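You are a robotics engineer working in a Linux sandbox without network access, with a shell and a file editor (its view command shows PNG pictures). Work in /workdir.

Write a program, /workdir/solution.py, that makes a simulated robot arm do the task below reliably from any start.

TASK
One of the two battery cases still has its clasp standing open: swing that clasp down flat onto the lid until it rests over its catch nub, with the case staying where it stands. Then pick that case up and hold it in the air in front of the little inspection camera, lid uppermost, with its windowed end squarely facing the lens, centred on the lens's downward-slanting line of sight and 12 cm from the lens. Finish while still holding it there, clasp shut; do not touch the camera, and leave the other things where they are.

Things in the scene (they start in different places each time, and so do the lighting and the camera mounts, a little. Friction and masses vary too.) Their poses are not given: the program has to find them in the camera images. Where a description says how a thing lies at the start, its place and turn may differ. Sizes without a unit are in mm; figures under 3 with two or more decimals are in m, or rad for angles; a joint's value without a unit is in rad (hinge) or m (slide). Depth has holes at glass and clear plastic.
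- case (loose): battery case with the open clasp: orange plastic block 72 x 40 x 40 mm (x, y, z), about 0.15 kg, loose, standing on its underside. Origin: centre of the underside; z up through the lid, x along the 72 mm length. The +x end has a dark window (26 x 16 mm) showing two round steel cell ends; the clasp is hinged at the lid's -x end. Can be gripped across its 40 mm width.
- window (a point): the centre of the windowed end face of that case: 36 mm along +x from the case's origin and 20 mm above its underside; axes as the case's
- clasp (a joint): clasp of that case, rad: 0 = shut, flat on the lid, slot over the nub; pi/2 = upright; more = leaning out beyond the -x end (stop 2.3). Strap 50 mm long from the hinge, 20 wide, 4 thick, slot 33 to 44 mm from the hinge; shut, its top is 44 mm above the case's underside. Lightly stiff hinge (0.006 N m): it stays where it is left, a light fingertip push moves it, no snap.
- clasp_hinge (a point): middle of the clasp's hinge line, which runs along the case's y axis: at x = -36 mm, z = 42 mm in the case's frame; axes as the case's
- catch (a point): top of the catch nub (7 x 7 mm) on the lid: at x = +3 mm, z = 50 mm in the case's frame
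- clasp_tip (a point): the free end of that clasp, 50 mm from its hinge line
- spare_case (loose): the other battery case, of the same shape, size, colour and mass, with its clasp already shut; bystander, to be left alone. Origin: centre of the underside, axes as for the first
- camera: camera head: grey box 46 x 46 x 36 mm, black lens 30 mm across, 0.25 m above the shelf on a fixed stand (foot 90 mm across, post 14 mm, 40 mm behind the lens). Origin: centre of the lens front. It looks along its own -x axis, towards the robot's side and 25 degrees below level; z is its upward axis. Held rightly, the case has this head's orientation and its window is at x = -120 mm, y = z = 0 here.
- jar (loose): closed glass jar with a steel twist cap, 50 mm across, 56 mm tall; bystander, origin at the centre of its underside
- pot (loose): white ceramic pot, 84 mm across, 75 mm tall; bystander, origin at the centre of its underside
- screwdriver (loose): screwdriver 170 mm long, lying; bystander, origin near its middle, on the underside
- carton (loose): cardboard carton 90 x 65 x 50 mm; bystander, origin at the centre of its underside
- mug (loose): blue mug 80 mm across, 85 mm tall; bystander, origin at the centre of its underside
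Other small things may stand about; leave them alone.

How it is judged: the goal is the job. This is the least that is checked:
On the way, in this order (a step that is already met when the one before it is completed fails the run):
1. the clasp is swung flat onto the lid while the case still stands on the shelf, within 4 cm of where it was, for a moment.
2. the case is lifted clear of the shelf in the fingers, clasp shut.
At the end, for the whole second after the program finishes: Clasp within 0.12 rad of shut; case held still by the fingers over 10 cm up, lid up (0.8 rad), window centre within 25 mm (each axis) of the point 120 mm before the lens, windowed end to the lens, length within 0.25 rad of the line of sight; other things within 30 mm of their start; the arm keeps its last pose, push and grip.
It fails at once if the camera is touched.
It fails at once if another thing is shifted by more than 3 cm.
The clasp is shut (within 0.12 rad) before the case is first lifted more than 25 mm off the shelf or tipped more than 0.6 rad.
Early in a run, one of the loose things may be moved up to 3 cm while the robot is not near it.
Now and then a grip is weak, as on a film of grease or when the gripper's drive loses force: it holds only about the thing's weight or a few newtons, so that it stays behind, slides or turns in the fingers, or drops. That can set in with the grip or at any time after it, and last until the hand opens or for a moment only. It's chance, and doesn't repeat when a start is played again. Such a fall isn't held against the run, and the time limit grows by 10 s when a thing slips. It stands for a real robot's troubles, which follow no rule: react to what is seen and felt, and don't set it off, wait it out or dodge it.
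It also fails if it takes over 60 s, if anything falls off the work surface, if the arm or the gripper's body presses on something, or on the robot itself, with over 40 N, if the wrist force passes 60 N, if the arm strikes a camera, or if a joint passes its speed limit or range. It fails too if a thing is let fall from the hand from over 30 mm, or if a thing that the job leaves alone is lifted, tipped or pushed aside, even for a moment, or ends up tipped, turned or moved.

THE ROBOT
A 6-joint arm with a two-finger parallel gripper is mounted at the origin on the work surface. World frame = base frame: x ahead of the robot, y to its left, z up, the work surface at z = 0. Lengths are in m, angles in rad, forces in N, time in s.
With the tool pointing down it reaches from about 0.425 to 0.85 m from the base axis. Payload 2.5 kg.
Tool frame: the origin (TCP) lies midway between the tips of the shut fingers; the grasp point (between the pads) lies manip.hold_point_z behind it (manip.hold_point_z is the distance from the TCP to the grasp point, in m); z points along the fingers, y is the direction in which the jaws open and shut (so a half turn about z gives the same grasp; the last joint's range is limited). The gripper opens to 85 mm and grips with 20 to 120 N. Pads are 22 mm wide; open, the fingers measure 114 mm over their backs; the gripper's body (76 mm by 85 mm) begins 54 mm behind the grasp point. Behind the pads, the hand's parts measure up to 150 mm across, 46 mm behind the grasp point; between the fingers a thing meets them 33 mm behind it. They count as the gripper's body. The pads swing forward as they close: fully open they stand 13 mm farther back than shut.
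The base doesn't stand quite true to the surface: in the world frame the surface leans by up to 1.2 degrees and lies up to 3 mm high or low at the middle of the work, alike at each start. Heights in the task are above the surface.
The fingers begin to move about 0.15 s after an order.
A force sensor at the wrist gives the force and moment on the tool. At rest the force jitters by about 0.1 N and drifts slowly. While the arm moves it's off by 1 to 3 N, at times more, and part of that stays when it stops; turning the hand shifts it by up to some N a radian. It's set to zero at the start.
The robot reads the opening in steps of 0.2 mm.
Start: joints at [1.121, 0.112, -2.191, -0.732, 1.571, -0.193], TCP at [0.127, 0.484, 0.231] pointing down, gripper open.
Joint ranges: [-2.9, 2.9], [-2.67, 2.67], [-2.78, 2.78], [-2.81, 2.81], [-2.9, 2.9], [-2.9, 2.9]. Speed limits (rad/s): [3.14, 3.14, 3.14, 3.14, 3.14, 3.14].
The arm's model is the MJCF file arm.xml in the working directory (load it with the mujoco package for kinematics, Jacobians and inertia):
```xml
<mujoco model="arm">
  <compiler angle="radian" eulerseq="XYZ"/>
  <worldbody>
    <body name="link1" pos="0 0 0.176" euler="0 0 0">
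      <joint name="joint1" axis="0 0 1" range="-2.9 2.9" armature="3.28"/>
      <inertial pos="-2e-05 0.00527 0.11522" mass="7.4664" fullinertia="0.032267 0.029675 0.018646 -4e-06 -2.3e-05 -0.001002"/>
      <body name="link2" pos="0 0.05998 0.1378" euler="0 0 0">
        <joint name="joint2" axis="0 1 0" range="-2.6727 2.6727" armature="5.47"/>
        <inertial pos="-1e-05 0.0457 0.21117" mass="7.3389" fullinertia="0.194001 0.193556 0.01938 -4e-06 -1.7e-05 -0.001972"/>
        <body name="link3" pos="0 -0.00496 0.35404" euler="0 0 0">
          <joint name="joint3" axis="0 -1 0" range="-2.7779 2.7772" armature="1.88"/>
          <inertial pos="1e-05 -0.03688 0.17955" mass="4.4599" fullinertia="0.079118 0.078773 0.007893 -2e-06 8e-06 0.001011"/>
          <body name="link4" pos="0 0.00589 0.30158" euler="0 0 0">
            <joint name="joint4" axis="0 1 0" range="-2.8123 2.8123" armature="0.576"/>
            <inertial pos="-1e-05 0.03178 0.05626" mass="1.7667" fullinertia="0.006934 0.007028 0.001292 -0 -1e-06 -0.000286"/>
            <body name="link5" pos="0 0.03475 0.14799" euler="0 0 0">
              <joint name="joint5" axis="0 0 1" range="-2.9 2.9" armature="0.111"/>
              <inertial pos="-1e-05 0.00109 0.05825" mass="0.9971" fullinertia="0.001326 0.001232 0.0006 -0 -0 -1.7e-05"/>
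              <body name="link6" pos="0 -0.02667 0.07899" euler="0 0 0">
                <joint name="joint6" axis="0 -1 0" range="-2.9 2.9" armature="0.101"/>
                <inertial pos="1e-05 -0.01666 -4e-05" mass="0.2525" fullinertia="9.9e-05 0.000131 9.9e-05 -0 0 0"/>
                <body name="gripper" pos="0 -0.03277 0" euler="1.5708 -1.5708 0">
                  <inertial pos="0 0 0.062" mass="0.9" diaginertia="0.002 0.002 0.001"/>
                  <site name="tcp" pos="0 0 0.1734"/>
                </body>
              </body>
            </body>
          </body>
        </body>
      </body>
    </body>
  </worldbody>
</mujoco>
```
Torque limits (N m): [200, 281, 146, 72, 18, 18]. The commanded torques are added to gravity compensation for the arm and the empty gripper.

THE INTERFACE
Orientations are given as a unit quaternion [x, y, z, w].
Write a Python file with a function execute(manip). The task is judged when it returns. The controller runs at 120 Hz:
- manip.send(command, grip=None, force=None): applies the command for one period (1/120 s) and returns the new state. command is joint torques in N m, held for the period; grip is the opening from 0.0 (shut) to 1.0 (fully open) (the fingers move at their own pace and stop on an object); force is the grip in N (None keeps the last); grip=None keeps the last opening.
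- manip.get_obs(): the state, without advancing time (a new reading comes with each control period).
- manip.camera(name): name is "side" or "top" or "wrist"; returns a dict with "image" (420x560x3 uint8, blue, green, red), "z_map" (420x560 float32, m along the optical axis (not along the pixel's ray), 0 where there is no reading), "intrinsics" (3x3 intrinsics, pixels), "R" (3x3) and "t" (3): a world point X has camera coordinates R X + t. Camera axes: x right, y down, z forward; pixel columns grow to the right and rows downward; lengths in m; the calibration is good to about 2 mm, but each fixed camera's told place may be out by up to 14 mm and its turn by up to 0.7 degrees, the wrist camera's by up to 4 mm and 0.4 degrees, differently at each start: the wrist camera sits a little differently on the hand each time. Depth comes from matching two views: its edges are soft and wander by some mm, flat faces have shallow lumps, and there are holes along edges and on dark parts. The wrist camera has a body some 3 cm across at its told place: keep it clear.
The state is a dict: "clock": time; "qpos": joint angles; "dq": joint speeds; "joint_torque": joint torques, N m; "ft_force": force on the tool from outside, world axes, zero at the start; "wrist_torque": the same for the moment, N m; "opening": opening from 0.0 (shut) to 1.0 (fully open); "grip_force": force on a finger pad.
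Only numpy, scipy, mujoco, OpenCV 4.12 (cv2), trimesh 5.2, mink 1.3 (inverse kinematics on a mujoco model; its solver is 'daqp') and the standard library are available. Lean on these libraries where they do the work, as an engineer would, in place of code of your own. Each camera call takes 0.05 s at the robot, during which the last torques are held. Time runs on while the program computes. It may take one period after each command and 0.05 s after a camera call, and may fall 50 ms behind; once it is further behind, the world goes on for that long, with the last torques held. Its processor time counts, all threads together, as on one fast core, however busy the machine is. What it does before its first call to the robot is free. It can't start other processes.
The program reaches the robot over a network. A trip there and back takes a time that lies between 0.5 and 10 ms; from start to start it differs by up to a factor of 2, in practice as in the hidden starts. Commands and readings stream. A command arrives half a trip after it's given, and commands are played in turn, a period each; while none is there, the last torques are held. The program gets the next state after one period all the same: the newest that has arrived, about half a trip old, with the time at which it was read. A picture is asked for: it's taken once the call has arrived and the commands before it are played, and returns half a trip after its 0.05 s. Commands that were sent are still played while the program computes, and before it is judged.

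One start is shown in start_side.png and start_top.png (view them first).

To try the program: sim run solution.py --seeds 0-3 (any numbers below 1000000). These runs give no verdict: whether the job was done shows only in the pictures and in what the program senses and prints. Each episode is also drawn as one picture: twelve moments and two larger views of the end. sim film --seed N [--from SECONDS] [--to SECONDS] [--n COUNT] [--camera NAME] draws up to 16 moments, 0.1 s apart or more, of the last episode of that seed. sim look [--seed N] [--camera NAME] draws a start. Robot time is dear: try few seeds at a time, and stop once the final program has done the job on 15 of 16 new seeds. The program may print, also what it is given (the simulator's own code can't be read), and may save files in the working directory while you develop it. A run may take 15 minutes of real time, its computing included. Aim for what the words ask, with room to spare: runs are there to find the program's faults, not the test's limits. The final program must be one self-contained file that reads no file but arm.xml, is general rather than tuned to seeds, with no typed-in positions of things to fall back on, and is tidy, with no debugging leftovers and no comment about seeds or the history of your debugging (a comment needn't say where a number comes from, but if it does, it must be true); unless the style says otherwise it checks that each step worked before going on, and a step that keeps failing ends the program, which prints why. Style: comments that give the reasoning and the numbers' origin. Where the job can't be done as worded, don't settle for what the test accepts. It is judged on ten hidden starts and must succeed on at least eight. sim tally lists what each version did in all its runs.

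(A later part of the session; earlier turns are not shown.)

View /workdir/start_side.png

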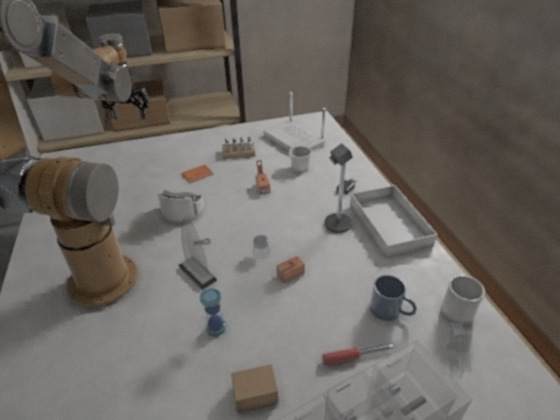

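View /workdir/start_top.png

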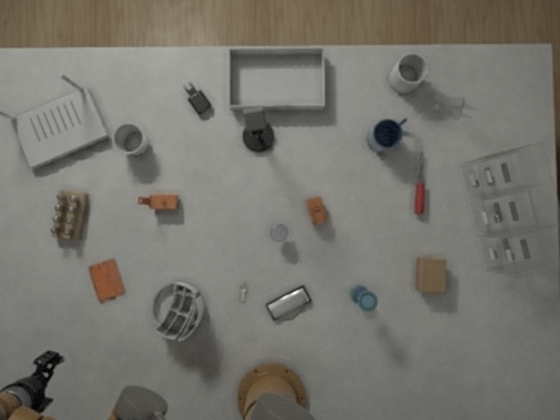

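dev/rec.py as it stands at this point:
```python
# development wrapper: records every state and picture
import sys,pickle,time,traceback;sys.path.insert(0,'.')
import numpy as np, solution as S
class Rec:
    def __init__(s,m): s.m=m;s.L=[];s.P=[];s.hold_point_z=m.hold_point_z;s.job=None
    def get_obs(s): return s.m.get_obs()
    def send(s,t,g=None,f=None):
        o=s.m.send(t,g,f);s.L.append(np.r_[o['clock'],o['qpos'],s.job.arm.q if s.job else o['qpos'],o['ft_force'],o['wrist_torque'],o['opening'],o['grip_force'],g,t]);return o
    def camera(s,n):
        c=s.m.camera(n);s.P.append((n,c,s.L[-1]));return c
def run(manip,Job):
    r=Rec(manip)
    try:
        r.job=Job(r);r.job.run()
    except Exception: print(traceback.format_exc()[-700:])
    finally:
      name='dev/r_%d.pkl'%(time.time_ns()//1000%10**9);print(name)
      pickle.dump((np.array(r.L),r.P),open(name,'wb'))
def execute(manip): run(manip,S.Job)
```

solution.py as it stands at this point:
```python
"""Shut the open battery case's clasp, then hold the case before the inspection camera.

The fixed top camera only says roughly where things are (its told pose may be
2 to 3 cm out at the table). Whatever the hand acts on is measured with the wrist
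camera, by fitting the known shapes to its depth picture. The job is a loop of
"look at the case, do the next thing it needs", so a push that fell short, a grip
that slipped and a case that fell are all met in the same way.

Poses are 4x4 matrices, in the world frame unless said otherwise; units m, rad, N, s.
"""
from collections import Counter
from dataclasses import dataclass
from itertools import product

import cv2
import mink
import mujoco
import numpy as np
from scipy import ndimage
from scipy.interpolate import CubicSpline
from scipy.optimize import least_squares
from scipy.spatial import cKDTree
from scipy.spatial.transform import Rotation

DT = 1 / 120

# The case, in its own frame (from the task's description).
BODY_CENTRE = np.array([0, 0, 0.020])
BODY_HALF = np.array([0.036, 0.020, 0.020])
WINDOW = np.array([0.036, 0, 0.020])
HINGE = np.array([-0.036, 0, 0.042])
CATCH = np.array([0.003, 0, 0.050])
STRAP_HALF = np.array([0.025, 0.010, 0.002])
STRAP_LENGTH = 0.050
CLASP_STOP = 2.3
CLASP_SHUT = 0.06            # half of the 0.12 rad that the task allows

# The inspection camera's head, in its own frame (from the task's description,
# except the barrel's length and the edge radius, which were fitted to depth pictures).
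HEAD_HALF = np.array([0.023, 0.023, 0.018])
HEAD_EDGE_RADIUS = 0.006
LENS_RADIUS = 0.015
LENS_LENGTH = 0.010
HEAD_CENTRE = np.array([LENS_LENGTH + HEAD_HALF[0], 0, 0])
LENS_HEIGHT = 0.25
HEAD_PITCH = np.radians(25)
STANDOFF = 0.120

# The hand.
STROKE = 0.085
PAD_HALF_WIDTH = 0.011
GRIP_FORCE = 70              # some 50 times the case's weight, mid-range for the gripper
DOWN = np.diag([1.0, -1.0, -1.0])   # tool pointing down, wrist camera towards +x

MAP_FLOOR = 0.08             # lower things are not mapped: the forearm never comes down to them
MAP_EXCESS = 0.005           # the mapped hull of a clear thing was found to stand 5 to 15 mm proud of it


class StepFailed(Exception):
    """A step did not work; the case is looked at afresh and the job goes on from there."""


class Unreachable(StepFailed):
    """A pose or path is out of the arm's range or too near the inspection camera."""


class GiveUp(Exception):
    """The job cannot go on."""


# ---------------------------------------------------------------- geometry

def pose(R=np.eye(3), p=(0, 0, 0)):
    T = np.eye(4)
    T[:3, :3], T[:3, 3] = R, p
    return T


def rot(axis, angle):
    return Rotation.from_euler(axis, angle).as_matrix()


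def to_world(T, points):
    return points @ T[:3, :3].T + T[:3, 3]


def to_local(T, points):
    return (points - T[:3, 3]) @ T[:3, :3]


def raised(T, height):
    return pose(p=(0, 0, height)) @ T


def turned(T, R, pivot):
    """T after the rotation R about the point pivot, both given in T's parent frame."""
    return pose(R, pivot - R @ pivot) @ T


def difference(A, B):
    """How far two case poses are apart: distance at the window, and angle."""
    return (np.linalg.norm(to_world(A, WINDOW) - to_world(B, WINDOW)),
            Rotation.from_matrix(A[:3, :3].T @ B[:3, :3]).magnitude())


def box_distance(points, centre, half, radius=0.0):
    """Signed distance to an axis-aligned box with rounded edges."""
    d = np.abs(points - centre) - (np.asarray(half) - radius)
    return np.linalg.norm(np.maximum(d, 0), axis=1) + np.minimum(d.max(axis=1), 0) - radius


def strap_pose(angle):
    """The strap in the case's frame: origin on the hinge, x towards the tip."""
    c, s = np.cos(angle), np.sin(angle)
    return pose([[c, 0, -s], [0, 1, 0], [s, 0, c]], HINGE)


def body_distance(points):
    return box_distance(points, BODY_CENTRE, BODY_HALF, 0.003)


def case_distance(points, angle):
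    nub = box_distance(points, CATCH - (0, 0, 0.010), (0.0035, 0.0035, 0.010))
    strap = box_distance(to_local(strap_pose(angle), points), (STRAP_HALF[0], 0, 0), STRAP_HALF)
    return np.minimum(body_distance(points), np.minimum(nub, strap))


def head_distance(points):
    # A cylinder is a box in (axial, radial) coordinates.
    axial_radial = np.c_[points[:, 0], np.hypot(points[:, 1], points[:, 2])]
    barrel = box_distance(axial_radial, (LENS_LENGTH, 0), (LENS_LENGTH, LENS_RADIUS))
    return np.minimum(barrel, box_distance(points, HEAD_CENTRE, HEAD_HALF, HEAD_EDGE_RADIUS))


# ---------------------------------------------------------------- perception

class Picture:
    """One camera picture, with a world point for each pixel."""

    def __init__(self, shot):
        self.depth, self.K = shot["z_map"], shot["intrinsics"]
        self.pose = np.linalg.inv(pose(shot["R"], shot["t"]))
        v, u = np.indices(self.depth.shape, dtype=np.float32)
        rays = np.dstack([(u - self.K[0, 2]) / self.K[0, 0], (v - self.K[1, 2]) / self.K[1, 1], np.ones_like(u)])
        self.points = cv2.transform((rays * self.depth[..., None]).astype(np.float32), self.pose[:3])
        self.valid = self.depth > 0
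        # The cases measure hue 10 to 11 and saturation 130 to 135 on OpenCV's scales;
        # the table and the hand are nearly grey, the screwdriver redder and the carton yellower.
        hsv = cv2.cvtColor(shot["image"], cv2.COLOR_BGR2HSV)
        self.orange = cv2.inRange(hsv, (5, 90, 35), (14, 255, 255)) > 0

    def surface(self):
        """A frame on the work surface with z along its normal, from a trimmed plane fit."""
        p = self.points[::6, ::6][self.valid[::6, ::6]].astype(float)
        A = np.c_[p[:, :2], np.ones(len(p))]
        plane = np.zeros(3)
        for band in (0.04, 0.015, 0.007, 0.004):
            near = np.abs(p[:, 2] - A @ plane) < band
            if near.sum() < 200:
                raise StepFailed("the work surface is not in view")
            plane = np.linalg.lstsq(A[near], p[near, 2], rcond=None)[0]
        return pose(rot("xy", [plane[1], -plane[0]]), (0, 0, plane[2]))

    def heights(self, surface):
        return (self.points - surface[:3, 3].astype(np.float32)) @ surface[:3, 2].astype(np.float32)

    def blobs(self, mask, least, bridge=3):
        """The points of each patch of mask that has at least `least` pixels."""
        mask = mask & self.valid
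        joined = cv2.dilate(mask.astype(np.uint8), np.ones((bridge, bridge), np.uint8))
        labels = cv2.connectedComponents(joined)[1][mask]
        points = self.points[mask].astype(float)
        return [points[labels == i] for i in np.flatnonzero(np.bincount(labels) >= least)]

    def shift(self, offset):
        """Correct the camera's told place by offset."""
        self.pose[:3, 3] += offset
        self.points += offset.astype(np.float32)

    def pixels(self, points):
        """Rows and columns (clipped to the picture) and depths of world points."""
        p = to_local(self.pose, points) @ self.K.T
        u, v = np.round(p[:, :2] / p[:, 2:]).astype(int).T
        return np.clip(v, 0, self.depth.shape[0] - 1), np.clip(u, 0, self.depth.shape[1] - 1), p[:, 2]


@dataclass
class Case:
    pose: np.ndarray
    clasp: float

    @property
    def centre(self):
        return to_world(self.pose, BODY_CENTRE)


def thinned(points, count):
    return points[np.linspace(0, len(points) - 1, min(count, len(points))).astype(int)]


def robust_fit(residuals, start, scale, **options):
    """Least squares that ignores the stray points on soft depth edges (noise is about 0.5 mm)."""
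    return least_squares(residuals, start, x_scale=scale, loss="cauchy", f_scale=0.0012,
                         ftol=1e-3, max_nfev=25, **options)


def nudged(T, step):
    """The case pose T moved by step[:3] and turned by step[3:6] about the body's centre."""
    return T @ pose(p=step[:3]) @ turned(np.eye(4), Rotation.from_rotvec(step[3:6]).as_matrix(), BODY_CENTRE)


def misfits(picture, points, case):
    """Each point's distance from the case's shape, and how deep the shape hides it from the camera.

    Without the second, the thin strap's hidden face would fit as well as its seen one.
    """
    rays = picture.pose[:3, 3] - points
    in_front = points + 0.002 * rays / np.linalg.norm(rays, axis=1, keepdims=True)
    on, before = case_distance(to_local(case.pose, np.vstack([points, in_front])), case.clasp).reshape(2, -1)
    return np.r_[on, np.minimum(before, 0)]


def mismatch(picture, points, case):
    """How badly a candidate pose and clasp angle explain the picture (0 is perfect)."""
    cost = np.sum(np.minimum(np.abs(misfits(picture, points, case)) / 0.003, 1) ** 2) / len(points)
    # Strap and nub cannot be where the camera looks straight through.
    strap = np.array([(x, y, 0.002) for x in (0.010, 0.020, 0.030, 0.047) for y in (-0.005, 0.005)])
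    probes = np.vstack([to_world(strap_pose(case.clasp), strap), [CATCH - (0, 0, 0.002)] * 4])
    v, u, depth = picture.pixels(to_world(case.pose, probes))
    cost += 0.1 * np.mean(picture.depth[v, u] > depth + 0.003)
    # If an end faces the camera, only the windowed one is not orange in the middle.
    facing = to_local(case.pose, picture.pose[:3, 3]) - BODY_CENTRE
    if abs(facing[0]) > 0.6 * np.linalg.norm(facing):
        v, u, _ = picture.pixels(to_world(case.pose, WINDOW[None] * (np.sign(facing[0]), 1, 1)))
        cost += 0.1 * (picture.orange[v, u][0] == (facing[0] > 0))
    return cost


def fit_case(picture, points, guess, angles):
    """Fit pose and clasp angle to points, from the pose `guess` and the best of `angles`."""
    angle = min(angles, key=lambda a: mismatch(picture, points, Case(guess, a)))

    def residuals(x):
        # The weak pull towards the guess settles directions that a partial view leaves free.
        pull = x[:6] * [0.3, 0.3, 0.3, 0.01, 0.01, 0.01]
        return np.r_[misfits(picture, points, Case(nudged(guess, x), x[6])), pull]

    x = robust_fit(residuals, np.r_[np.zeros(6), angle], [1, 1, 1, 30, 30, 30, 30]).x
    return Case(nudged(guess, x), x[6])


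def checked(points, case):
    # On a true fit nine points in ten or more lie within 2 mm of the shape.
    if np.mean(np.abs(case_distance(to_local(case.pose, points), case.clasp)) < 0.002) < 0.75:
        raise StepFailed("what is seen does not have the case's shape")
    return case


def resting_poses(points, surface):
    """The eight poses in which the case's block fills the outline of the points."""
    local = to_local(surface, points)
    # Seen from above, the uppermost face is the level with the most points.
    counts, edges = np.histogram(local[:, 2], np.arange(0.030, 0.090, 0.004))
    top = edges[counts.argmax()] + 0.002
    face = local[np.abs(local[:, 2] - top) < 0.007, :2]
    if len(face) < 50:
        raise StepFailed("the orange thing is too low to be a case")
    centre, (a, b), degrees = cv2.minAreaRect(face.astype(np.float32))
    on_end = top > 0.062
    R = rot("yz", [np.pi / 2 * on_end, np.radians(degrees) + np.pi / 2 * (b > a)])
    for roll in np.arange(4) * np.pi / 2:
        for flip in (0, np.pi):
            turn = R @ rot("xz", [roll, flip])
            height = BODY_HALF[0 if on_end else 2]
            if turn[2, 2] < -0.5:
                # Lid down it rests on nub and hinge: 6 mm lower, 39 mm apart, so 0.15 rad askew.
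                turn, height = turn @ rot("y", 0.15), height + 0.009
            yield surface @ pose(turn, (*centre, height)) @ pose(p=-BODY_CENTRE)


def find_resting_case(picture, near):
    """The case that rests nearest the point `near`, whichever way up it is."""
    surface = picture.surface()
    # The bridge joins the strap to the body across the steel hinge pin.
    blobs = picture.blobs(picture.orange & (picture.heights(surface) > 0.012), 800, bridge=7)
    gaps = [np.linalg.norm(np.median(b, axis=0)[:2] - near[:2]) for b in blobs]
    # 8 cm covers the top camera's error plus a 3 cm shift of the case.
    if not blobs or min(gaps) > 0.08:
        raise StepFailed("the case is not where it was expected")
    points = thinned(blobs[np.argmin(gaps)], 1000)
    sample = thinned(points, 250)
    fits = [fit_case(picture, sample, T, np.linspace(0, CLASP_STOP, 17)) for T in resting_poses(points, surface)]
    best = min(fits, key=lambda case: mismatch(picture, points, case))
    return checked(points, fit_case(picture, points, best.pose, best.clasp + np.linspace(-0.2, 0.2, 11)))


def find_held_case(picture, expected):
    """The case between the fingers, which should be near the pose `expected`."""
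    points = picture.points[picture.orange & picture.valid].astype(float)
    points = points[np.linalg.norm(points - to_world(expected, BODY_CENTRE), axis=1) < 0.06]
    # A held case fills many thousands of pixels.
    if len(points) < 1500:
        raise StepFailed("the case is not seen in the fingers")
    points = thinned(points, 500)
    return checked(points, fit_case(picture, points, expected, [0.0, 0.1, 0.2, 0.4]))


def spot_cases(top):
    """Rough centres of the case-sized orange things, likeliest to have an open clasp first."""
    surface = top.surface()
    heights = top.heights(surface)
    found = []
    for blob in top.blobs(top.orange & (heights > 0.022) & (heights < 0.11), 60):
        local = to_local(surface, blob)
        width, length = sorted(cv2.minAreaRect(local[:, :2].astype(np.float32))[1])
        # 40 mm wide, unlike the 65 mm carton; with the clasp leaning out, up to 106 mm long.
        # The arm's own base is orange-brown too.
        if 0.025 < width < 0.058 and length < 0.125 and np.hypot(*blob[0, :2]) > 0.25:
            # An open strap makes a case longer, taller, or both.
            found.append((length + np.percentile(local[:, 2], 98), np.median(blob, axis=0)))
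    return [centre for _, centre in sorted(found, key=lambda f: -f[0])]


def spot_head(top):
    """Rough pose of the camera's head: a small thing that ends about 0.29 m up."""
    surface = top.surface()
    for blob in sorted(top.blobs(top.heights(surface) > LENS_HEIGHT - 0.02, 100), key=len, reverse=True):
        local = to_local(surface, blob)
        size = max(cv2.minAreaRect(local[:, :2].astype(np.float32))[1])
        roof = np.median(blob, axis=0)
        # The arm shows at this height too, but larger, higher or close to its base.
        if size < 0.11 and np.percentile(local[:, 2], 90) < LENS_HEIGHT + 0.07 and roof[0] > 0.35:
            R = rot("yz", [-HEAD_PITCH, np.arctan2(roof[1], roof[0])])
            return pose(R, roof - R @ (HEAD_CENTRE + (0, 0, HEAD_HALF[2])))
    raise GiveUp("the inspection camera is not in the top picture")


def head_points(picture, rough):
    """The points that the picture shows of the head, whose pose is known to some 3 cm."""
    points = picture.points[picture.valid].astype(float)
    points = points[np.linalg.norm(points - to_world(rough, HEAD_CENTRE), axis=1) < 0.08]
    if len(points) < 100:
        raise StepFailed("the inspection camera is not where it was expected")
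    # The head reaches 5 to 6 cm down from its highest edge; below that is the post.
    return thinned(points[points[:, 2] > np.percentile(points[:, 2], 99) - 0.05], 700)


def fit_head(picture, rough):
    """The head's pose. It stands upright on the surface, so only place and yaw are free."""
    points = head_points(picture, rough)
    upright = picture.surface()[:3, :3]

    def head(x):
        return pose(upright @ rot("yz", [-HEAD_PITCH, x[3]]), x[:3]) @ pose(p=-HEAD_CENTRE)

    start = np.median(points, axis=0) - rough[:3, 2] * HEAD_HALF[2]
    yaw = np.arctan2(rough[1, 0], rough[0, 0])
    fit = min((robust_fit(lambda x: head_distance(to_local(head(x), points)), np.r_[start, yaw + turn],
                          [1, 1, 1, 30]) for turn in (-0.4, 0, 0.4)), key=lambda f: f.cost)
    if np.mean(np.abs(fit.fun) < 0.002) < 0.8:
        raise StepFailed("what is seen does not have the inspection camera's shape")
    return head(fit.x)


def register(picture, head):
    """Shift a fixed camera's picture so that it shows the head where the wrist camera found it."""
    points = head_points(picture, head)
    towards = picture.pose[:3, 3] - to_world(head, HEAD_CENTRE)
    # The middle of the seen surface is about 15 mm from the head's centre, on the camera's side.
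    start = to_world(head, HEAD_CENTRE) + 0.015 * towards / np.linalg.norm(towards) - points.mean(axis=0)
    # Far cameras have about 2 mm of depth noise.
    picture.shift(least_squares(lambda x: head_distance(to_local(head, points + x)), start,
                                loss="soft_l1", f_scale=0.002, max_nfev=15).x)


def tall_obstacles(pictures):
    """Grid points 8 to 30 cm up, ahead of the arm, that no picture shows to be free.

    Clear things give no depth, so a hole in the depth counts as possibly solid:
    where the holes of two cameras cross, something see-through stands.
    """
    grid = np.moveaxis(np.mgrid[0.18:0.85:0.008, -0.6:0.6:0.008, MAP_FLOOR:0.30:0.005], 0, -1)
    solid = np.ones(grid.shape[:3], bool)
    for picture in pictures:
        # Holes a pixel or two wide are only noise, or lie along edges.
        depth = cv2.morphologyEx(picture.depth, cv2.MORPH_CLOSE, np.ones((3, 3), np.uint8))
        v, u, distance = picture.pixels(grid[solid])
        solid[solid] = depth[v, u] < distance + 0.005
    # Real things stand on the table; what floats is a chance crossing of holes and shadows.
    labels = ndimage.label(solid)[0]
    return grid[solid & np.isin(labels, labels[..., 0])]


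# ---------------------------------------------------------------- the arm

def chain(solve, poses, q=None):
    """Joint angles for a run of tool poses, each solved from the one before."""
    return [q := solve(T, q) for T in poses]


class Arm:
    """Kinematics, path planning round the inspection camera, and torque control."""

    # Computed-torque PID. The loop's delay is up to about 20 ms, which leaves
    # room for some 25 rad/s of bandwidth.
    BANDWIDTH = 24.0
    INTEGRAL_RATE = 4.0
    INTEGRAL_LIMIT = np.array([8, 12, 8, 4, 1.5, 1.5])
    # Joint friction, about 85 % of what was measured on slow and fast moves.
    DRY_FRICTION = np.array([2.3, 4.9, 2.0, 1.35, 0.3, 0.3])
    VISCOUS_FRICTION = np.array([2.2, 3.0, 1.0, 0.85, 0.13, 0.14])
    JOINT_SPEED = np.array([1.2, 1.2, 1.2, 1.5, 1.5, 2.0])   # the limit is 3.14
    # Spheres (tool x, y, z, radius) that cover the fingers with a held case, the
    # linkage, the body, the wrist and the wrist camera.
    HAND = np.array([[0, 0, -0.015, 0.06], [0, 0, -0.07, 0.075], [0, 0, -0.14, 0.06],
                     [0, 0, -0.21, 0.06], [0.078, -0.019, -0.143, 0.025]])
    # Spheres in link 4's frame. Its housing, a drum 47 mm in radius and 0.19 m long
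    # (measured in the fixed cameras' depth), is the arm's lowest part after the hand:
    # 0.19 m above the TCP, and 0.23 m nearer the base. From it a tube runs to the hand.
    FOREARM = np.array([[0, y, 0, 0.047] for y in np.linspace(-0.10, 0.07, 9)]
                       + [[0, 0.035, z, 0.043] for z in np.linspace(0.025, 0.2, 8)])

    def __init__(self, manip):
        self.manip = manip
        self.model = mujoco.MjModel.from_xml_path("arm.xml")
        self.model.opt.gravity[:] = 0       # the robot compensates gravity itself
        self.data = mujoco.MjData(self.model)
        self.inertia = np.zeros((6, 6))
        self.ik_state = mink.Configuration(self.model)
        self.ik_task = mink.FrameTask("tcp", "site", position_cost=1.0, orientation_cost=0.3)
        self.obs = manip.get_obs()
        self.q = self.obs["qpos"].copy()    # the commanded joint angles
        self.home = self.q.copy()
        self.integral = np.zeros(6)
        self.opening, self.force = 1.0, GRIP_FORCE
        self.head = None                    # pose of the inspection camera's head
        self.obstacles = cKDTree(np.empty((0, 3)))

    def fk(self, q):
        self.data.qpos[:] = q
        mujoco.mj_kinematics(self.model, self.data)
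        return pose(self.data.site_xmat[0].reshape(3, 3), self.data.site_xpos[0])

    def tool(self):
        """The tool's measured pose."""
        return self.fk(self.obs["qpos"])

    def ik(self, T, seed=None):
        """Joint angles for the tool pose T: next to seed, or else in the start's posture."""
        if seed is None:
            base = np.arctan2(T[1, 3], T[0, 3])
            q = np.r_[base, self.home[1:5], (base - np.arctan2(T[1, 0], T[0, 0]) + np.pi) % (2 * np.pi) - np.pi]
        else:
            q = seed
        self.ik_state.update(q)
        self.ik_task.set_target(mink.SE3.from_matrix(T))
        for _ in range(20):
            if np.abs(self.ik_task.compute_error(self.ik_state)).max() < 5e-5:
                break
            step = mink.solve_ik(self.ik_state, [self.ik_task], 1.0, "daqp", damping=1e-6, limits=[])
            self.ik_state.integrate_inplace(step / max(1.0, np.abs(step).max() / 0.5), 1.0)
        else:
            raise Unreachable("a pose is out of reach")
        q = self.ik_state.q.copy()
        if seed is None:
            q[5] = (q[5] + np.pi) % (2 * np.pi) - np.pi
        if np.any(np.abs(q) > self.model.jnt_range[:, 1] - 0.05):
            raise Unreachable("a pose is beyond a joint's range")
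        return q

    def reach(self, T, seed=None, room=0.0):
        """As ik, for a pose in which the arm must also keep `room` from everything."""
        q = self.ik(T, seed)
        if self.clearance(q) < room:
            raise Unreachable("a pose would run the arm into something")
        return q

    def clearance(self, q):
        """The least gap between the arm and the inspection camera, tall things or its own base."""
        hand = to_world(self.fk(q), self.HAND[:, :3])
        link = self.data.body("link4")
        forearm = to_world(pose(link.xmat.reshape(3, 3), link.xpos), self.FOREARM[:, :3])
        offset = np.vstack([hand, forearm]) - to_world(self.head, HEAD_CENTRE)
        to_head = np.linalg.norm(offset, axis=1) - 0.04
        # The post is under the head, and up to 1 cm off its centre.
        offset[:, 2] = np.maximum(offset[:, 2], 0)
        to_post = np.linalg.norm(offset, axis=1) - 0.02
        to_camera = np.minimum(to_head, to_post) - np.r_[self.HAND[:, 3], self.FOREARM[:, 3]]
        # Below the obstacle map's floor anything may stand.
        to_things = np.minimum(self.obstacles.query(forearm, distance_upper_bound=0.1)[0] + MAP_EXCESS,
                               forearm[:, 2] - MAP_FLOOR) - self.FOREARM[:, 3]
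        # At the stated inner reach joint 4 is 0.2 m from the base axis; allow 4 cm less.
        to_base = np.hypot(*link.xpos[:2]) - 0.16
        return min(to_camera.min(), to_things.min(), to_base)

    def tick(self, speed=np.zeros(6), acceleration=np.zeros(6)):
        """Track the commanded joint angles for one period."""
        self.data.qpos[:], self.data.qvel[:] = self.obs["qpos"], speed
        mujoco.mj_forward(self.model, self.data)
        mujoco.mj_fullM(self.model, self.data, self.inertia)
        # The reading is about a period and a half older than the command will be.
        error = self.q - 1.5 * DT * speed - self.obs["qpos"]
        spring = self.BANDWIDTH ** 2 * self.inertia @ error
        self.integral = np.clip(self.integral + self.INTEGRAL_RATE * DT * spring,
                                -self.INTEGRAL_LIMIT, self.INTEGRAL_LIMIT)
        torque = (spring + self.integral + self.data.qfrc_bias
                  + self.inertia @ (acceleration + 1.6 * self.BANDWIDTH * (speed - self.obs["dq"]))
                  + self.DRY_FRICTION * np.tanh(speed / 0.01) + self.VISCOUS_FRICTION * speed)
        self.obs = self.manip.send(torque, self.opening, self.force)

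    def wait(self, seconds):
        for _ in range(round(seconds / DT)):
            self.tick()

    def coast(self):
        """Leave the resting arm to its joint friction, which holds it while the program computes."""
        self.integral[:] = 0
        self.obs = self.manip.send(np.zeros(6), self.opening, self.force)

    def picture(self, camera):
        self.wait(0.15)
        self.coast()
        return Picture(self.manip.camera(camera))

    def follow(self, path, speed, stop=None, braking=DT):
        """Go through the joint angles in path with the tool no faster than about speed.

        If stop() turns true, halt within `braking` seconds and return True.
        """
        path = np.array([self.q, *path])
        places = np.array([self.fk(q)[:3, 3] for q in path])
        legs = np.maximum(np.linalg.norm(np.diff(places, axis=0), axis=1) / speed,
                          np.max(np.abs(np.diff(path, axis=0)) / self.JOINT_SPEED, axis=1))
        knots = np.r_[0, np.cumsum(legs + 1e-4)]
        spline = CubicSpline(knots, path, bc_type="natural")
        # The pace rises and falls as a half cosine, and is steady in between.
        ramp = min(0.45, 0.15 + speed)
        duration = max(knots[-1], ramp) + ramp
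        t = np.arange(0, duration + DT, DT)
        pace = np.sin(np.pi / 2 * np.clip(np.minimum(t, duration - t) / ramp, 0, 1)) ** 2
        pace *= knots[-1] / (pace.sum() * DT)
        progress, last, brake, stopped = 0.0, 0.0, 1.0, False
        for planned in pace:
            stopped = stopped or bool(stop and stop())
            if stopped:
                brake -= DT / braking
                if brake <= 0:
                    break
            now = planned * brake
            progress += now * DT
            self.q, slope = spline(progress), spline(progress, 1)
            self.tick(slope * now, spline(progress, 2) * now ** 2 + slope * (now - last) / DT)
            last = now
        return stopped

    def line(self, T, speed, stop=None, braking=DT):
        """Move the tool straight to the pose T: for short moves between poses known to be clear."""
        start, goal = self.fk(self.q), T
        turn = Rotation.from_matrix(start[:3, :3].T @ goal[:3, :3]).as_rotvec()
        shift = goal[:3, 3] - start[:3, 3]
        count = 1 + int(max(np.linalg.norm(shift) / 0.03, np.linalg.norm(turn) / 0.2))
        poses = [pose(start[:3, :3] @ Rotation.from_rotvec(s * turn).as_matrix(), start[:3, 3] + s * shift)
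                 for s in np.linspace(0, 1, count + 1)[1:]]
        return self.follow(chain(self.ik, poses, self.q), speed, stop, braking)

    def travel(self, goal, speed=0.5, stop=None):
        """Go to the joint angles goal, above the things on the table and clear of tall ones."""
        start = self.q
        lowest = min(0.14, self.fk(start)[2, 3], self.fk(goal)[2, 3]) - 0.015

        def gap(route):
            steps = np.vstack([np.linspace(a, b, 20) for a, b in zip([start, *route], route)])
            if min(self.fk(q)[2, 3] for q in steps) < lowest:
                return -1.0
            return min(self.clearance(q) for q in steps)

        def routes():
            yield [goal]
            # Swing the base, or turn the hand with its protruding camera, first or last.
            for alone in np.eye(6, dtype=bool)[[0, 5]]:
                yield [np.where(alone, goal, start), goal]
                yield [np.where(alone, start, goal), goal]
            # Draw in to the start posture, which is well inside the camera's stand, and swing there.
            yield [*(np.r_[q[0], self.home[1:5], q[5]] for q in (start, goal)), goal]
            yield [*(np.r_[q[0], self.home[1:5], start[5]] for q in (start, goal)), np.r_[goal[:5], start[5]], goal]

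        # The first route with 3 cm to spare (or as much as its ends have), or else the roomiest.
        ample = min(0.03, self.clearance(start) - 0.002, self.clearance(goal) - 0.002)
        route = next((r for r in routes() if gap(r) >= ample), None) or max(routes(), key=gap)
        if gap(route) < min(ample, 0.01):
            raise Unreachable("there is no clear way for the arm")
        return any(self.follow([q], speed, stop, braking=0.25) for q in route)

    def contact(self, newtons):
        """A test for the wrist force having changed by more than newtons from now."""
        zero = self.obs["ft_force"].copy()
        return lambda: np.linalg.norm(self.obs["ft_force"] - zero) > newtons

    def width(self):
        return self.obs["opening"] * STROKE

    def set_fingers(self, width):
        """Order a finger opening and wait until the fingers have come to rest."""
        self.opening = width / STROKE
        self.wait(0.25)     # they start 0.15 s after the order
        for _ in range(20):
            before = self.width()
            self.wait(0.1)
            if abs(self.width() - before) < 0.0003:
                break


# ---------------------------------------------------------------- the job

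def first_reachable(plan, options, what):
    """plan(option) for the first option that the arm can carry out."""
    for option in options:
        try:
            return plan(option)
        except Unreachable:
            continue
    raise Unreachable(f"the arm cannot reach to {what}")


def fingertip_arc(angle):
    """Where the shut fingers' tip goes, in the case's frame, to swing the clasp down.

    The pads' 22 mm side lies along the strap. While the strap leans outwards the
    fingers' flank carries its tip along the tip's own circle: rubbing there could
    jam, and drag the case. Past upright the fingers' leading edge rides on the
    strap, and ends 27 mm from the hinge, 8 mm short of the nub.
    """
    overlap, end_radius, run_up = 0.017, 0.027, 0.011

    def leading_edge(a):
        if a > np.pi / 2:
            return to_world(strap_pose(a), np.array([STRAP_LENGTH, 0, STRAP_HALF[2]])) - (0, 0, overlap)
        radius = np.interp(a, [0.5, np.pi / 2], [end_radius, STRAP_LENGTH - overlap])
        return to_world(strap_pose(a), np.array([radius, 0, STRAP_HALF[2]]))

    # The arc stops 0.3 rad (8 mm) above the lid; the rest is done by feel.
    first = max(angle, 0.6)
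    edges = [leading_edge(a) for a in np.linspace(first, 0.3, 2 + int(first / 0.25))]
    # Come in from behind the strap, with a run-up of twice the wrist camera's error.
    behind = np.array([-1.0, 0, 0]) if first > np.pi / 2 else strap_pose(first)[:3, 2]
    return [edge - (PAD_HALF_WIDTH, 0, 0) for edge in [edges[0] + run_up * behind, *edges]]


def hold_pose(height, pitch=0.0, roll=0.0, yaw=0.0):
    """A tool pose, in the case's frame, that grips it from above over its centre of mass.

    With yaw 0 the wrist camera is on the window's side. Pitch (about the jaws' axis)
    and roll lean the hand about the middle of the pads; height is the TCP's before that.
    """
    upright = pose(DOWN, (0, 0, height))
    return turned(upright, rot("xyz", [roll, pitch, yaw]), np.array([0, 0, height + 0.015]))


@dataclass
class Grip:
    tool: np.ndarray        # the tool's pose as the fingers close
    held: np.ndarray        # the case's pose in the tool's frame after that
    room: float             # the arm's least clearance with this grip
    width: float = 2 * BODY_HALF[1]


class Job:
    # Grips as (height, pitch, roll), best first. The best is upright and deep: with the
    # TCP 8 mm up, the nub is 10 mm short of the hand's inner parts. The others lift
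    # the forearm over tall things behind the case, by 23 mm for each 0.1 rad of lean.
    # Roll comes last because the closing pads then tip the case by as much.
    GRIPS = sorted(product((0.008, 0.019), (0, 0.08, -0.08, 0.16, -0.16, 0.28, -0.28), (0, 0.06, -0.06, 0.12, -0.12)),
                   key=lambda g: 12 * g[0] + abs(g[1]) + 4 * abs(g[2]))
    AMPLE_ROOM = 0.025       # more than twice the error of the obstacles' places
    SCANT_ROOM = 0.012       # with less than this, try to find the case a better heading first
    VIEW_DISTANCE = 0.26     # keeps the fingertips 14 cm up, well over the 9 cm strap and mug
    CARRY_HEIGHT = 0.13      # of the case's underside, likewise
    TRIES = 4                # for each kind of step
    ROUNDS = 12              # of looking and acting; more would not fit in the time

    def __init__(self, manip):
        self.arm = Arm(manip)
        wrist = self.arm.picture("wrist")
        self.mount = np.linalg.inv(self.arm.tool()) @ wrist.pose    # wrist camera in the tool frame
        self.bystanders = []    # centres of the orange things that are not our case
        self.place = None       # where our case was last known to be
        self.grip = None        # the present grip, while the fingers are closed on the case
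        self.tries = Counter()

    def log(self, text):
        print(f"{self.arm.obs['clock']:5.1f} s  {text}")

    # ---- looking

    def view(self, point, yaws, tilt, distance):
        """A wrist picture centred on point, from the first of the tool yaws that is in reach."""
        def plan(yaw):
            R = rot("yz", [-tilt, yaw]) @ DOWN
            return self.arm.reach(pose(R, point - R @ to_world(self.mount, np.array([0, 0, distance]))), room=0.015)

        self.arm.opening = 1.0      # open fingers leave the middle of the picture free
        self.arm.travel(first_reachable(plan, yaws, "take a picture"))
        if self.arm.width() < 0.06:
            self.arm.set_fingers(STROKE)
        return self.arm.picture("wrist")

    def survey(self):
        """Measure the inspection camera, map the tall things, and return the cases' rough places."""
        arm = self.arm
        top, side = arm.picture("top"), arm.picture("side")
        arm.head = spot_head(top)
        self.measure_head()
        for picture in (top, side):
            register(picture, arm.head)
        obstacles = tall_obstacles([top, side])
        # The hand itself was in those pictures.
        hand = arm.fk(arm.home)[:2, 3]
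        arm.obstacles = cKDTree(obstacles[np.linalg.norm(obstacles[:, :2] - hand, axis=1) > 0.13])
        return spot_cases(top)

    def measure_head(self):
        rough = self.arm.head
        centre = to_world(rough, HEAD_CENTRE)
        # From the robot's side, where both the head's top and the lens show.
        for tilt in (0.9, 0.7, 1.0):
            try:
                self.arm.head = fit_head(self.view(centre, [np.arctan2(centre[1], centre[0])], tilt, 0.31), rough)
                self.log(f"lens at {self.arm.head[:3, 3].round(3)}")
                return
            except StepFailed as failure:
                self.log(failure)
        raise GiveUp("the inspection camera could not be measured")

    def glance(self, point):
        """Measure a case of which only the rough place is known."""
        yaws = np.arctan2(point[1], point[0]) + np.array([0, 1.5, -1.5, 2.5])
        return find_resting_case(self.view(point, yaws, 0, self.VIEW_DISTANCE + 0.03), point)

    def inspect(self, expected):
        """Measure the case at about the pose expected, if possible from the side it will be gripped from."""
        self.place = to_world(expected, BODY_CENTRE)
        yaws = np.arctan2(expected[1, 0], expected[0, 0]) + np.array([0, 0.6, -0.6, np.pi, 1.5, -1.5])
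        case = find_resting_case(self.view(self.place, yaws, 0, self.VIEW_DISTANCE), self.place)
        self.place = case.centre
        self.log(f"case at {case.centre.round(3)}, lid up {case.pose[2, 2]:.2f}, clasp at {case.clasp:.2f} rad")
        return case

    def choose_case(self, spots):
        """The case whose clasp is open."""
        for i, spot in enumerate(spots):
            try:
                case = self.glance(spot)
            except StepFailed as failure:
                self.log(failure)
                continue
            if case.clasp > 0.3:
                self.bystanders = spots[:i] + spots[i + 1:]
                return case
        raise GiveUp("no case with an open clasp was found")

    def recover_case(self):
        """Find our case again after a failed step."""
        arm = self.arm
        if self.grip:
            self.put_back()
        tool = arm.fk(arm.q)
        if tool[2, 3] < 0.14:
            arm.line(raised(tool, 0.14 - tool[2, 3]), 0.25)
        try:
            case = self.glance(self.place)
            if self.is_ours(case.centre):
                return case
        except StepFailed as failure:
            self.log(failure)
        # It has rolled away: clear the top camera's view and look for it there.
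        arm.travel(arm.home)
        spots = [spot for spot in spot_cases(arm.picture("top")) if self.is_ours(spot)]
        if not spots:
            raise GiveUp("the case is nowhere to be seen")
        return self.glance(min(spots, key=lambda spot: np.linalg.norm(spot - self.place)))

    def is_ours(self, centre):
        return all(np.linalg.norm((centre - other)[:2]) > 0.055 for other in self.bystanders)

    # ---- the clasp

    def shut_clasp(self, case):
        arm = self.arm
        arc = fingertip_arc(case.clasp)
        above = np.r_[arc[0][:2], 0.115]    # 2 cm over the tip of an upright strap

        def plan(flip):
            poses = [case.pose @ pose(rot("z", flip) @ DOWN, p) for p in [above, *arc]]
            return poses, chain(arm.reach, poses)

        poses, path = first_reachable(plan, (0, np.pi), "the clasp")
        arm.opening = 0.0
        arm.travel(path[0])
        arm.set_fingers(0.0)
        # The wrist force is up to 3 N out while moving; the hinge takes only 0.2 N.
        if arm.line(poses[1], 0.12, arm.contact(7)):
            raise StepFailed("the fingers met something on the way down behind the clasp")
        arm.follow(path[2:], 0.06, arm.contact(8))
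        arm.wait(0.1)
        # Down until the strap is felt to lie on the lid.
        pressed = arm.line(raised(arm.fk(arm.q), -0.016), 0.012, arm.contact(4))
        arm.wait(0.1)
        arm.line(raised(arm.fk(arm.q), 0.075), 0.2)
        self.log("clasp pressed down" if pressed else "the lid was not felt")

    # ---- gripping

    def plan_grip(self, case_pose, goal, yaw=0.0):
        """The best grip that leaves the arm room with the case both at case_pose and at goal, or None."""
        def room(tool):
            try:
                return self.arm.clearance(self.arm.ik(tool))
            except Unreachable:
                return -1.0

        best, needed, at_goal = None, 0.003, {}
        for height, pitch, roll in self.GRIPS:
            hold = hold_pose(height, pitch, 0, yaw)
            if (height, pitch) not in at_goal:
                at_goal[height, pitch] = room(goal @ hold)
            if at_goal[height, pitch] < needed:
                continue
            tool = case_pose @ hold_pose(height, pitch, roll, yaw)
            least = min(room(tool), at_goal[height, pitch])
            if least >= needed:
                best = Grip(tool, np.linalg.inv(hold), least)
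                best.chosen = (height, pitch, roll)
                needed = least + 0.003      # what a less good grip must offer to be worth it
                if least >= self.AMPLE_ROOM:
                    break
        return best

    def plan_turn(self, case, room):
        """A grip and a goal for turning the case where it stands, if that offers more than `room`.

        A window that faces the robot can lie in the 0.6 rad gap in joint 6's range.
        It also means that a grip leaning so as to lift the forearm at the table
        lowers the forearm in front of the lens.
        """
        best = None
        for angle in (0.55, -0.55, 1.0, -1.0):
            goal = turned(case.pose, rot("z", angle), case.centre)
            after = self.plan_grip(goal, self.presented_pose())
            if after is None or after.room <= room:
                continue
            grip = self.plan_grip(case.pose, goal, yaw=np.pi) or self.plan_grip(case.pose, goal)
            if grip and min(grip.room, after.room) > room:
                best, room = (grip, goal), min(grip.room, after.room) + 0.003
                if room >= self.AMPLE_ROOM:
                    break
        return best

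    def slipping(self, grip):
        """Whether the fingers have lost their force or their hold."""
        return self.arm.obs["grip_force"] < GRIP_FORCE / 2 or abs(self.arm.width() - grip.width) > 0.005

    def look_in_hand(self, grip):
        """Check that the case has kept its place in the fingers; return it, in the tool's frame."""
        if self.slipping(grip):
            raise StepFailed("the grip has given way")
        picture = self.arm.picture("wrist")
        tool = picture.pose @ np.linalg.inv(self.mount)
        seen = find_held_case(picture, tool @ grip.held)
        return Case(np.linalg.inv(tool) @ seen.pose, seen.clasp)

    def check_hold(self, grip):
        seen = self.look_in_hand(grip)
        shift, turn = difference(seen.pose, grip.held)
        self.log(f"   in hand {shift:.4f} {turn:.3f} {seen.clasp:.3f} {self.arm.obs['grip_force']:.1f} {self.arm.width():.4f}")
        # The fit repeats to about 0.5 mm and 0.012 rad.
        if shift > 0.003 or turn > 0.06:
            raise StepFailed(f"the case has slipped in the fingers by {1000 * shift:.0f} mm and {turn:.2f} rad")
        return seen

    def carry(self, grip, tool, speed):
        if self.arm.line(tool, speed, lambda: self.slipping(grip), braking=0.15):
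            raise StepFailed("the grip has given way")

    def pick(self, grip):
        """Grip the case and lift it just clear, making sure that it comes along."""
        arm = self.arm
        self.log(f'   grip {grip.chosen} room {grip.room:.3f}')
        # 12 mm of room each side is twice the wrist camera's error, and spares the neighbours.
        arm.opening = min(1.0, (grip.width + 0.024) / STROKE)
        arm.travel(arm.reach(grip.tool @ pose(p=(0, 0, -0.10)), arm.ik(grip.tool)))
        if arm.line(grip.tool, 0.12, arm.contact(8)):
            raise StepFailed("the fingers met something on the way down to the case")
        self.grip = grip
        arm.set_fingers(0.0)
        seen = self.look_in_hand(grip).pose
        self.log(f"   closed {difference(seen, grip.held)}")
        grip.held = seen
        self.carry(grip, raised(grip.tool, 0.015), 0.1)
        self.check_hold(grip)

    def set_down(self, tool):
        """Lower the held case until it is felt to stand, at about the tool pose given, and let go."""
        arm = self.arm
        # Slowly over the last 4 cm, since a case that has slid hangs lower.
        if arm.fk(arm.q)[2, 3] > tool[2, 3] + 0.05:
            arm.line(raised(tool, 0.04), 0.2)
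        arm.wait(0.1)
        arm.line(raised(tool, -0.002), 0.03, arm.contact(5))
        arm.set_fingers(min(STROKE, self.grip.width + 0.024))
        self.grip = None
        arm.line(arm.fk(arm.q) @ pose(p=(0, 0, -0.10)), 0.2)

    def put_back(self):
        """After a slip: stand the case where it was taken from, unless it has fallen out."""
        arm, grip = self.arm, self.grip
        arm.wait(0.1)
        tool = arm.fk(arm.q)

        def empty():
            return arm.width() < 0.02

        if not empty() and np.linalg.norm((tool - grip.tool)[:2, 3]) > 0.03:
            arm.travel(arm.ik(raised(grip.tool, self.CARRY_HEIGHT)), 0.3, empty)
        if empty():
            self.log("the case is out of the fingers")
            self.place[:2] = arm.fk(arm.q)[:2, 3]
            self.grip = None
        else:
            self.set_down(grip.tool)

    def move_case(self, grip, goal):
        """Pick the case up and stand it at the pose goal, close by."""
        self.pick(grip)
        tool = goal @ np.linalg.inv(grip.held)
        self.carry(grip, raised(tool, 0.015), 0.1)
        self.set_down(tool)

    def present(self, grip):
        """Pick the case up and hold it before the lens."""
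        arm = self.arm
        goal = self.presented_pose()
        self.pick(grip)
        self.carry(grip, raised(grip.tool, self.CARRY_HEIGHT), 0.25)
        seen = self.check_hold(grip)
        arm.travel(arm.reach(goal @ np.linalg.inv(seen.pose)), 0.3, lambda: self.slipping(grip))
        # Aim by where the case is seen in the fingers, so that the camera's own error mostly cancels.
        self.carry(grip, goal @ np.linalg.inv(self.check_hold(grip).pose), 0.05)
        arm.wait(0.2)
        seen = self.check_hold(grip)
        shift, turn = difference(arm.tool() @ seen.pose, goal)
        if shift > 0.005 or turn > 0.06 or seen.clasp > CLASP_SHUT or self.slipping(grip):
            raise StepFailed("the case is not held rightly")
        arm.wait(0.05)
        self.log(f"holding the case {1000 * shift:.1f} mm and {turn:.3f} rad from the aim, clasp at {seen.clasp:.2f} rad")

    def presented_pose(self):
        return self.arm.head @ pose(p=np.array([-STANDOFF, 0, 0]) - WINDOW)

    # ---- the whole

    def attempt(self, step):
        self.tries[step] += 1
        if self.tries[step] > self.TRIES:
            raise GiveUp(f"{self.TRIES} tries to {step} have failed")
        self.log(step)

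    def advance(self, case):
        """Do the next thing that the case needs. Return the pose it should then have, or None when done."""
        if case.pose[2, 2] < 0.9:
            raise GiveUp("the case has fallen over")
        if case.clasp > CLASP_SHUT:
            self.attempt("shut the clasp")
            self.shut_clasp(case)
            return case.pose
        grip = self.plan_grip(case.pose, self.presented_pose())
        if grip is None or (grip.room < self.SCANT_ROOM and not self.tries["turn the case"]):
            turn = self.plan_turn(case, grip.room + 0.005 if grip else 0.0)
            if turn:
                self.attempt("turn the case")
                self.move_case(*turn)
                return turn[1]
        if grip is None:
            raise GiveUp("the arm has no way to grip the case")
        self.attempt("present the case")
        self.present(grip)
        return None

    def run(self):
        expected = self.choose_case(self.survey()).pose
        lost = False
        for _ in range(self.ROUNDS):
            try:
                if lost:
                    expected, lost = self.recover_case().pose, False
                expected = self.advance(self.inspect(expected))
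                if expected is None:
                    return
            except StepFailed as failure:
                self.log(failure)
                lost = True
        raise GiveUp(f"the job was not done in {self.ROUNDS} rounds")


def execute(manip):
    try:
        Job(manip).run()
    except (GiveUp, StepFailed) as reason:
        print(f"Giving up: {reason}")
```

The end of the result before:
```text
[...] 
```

```bash
cd /workdir; python - <<'E'
s=open('solution.py').read()
def rep(a,b):
    global s
    assert s.count(a)==1,(s.count(a),a)
    s=s.replace(a,b)
rep('''    """Where the shut fingers' tip goes, in the case's frame, to swing the clasp down.''','''    """Where the shut fingers' leading edge goes, in the case's frame, to swing the clasp down.''')
rep("    return [edge - (PAD_HALF_WIDTH, 0, 0) for edge in [edges[0] + run_up * behind, *edges]]","    return [edges[0] + run_up * behind, *edges]")
rep("Past upright the fingers' leading edge rides","Past upright the leading edge rides")
rep('''        def plan(flip):
            poses = [case.pose @ pose(rot("z", flip) @ DOWN, p) for p in [above, *arc]]
''','''        def plan(option):
            lean, flip = option
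            hand = pose(rot("y", lean)) @ pose(rot("z", flip) @ DOWN, (-PAD_HALF_WIDTH, 0, 0))
            poses = [case.pose @ pose(p=edge) @ hand for edge in [above, *arc]]
''')
rep('''        poses, path = first_reachable(plan, (0, np.pi), "the clasp")''','''        # Leaning over the case lets the hand get behind a clasp that is close to the arm's base.
        poses, path = first_reachable(plan, product((0, 0.22), (0, np.pi)), "the clasp")''')
rep("(5, 90, 35)","(4, 90, 35)")
rep("The cases measure hue 10 to 11 and saturation 130 to 135 on","The cases measure hue 7 to 12 and saturation 115 to 160 on")
open('solution.py','w').write(s)
E
OMP_NUM_THREADS=1 python dev/mc.py 300 | grep -v " ok "
cat > dev/roll.py <<'E'
import sys;sys.path.insert(0,'dev')
import rec,solution as S
class J(S.Job):
    def advance(s,case):
        s.GRIPS=[(0.019,0,0.12)] if case.centre[1]>0 else [(0.008,0.16,-0.12)]
        return super().advance(case)
def execute(m): rec.run(m,J)
E
sim run dev/roll.py --seeds 6-9
```

```text
300 300 turns 29 t [18.7 32.7] v 2.0 cpu [0.2 0.8]
Counter({'   grip (0.008, 0, 0)': 168, '   grip (0.008, 0.08, 0)': 31, '   grip (0.008, 0.28, 0)': 26, '   grip (0.008, 0.16, 0)': 16, '   grip (0.019, 0, 0)': 10, '   grip (0.019, -0.08, 0.12)': 7, '   grip (0.019, 0.28, 0)': 6, '   grip (0.008, -0.08, 0)': 6, '   grip (0.019, 0, -0.06)': 5, '   grip (0.008, 0, 0.12)': 5, '   grip (0.019, 0, -0.12)': 5, '   grip (0.019, 0, 0.12)': 4, '   grip (0.019, -0.16, -0.06)': 4, '   grip (0.019, -0.08, -0.12)': 3, '   grip (0.019, 0.28, -0.12)': 3, '   grip (0.019, 0.28, 0.06)': 3, '   grip (0.008, -0.16, -0.12)': 2, '   grip (0.019, -0.08, -0.06)': 2, '   grip (0.019, 0.28, 0.12)': 2, '   grip (0.008, -0.08, -0.06)': 2, '   grip (0.008, 0, -0.12)': 2, '   grip (0.019, -0.08, 0)': 2, '   grip (0.008, 0, -0.06)': 2, '   grip (0.019, 0, 0.06)': 1, '   grip (0.008, 0, 0.06)': 1, '   grip (0.019, 0.08, 0.06)': 1, '   grip (0.019, 0.08, 0)': 1, '   grip (0.008, -0.16, -0.06)':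 1, '   grip (0.008, -0.08, 0.12)': 1, '   grip (0.008, -0.16, 0.12)': 1, '   grip (0.019, -0.08, 0.06)': 1, '   grip (0.008, -0.08, -0.12)': 1, '   grip (0.008, -0.16, 0)': 1, '   grip (0.019, 0.28, -0.06)': 1, '   grip (0.008, 0.28, -0.12)': 1, '   grip (0.019, -0.16, 0)': 1})
seed 6: ran (23.9 s, 0.71 s of it while the program computed)
  peaks (forces smoothed over 0.04 s; joint_speed as a share of its limit): {'wrist_N': 11.66, 'joint_speed': 0.64}
  printed:
      2.6 s  lens at [0.644 0.057 0.255]
      7.2 s  case at [0.616 0.293 0.026], lid up 1.00, clasp at 2.18 rad
      7.2 s  shut the clasp
     12.9 s  clasp pressed down
     14.0 s  case at [0.616 0.293 0.026], lid up 1.00, clasp at 0.00 rad
     14.0 s  present the case
     14.0 s     grip (0.019, 0, 0.12) room 0.043
     16.9 s     closed (np.float64(0.0020779762026175022), 0.11031134524476639)
     17.6 s     in hand 0.0001 0.003 0.001 69.5 0.0386
     18.7 s     in hand 0.0003 0.005 -0.006 69.5 0.0386
     21.6 s     in hand 0.0003 0.012 0.001 69.5 0.0386
     22.5 s     in hand 0.0003 0.003 -0.001 69.5 0.0386
     22.6 s  holding the case 0.2 mm and 0.010 rad from the aim, clasp at -0.00 rad
    dev/r_737254263.pkl
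seed 7: ran (13.3 s, 0.82 s of it while the program computed)
  peaks (forces smoothed over 0.04 s; joint_speed as a share of its limit): {'wrist_N': 5.97, 'joint_speed': 0.58}
  printed:
      2.6 s  lens at [0.697 0.103 0.254]
      5.6 s  case at [ 0.439 -0.114  0.022], lid up 1.00, clasp at 1.70 rad
      5.6 s  shut the clasp
     10.7 s  clasp pressed down
     11.7 s  case at [ 0.439 -0.114  0.022], lid up 1.00, clasp at -0.00 rad
    Traceback (most recent call last):
      File "/workdir/dev/rec.py", line 14, in run
        r.job=Job(r);r.job.run()
                     ~~~~~~~~~^^
      File "/workdir/solution.py", line 998, in run
        expected = self.advance(self.inspect(expected))
      File "/workdir/dev/roll.py", line 6, in advance
        return super().advance(case)
               ~~~~~~~~~~~~~~~^^^^^^
      File "/workdir/solution.py", line 986, in advance
        raise GiveUp("the arm has no way to grip the case")
    solution.GiveUp: the arm has no way to grip the case
    
    dev/r_720989384.pkl
seed 8: ran (41.97 s, 1.18 s of it while the program computed)
  peaks (forces smoothed over 0.04 s; joint_speed as a share of its limit): {'wrist_N': 18.01, 'joint_speed': 0.64}
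  printed:
      2.5 s  lens at [0.646 0.112 0.252]
      6.9 s  case at [0.49  0.176 0.021], lid up 1.00, clasp at 1.48 rad
      6.9 s  shut the clasp
     11.7 s  clasp pressed down
     12.8 s  case at [0.489 0.176 0.021], lid up 1.00, clasp at -0.00 rad
     12.8 s  turn the case
     12.8 s     grip (0.019, 0, 0.12) room 0.032
     16.8 s     closed (np.float64(0.0043005460676269), 0.11698385022005157)
     17.5 s     in hand 0.0004 0.009 0.001 69.2 0.0390
     22.5 s  case at [0.495 0.175 0.022], lid up 1.00, clasp at -0.00 rad
     22.5 s  present the case
     22.5 s     grip (0.019, 0, 0.12) room 0.027
     25.5 s     closed (np.float64(0.003094788925364787), 0.00445623584344507)
     25.7 s  the grip has given way
     32.8 s  case at [0.499 0.17  0.022], lid up 1.00, clasp at 0.00 rad
     32.8 s  present the case
     32.8 s     grip (0.019, 0, 0.12) room 0.026
     35.7 s     closed (np.float64(0.0004208823698765577), 0.110004682769141)
     36.4 s     in hand 0.0007 0.017 0.001 69.3 0.0390
     37.5 s     in hand 0.0007 0.013 0.001 69.3 0.0390
     39.7 s     in hand 0.0004 0.010 0.004 69.3 0.0390
     40.5 s     in hand 0.0002 0.006 0.000 69.3 0.0390
     40.7 s  holding the case 0.4 mm and 0.006 rad from the aim, clasp at 0.00 rad
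    dev/r_800752670.pkl
seed 9: ran (22.17 s, 0.82 s of it while the program computed)
  peaks (forces smoothed over 0.04 s; joint_speed as a share of its limit): {'wrist_N': 12.67, 'joint_speed': 0.64}
  printed:
      2.6 s  lens at [0.615 0.045 0.253]
      7.2 s  case at [0.482 0.284 0.021], lid up 1.00, clasp at 2.05 rad
      7.2 s  shut the clasp
     12.5 s  clasp pressed down
     13.6 s  case at [0.482 0.284 0.021], lid up 1.00, clasp at 0.00 rad
     13.6 s  present the case
     13.6 s     grip (0.019, 0, 0.12) room 0.008
     16.5 s     closed (np.float64(0.001936591338767202), 0.11609853525710184)
     17.3 s     in hand 0.0002 0.006 -0.002 69.2 0.0390
     18.4 s     in hand 0.0000 0.004 -0.004 69.2 0.0390
     19.9 s     in hand 0.0000 0.007 -0.002 69.2 0.0390
     20.8 s     in hand 0.0001 0.005 -0.002 69.2 0.0390
     20.9 s  holding the case 0.0 mm and 0.005 rad from the aim, clasp at -0.00 rad
    dev/r_734729421.pkl
seed 6 drawn, picture: /workdir/pics/film_15_6.png
seed 7 drawn, picture: /workdir/pics/film_15_7.png
seed 8 drawn, picture: /workdir/pics/film_15_8.png
seed 9 drawn, picture: /workdir/pics/film_15_9.png
4 run
```

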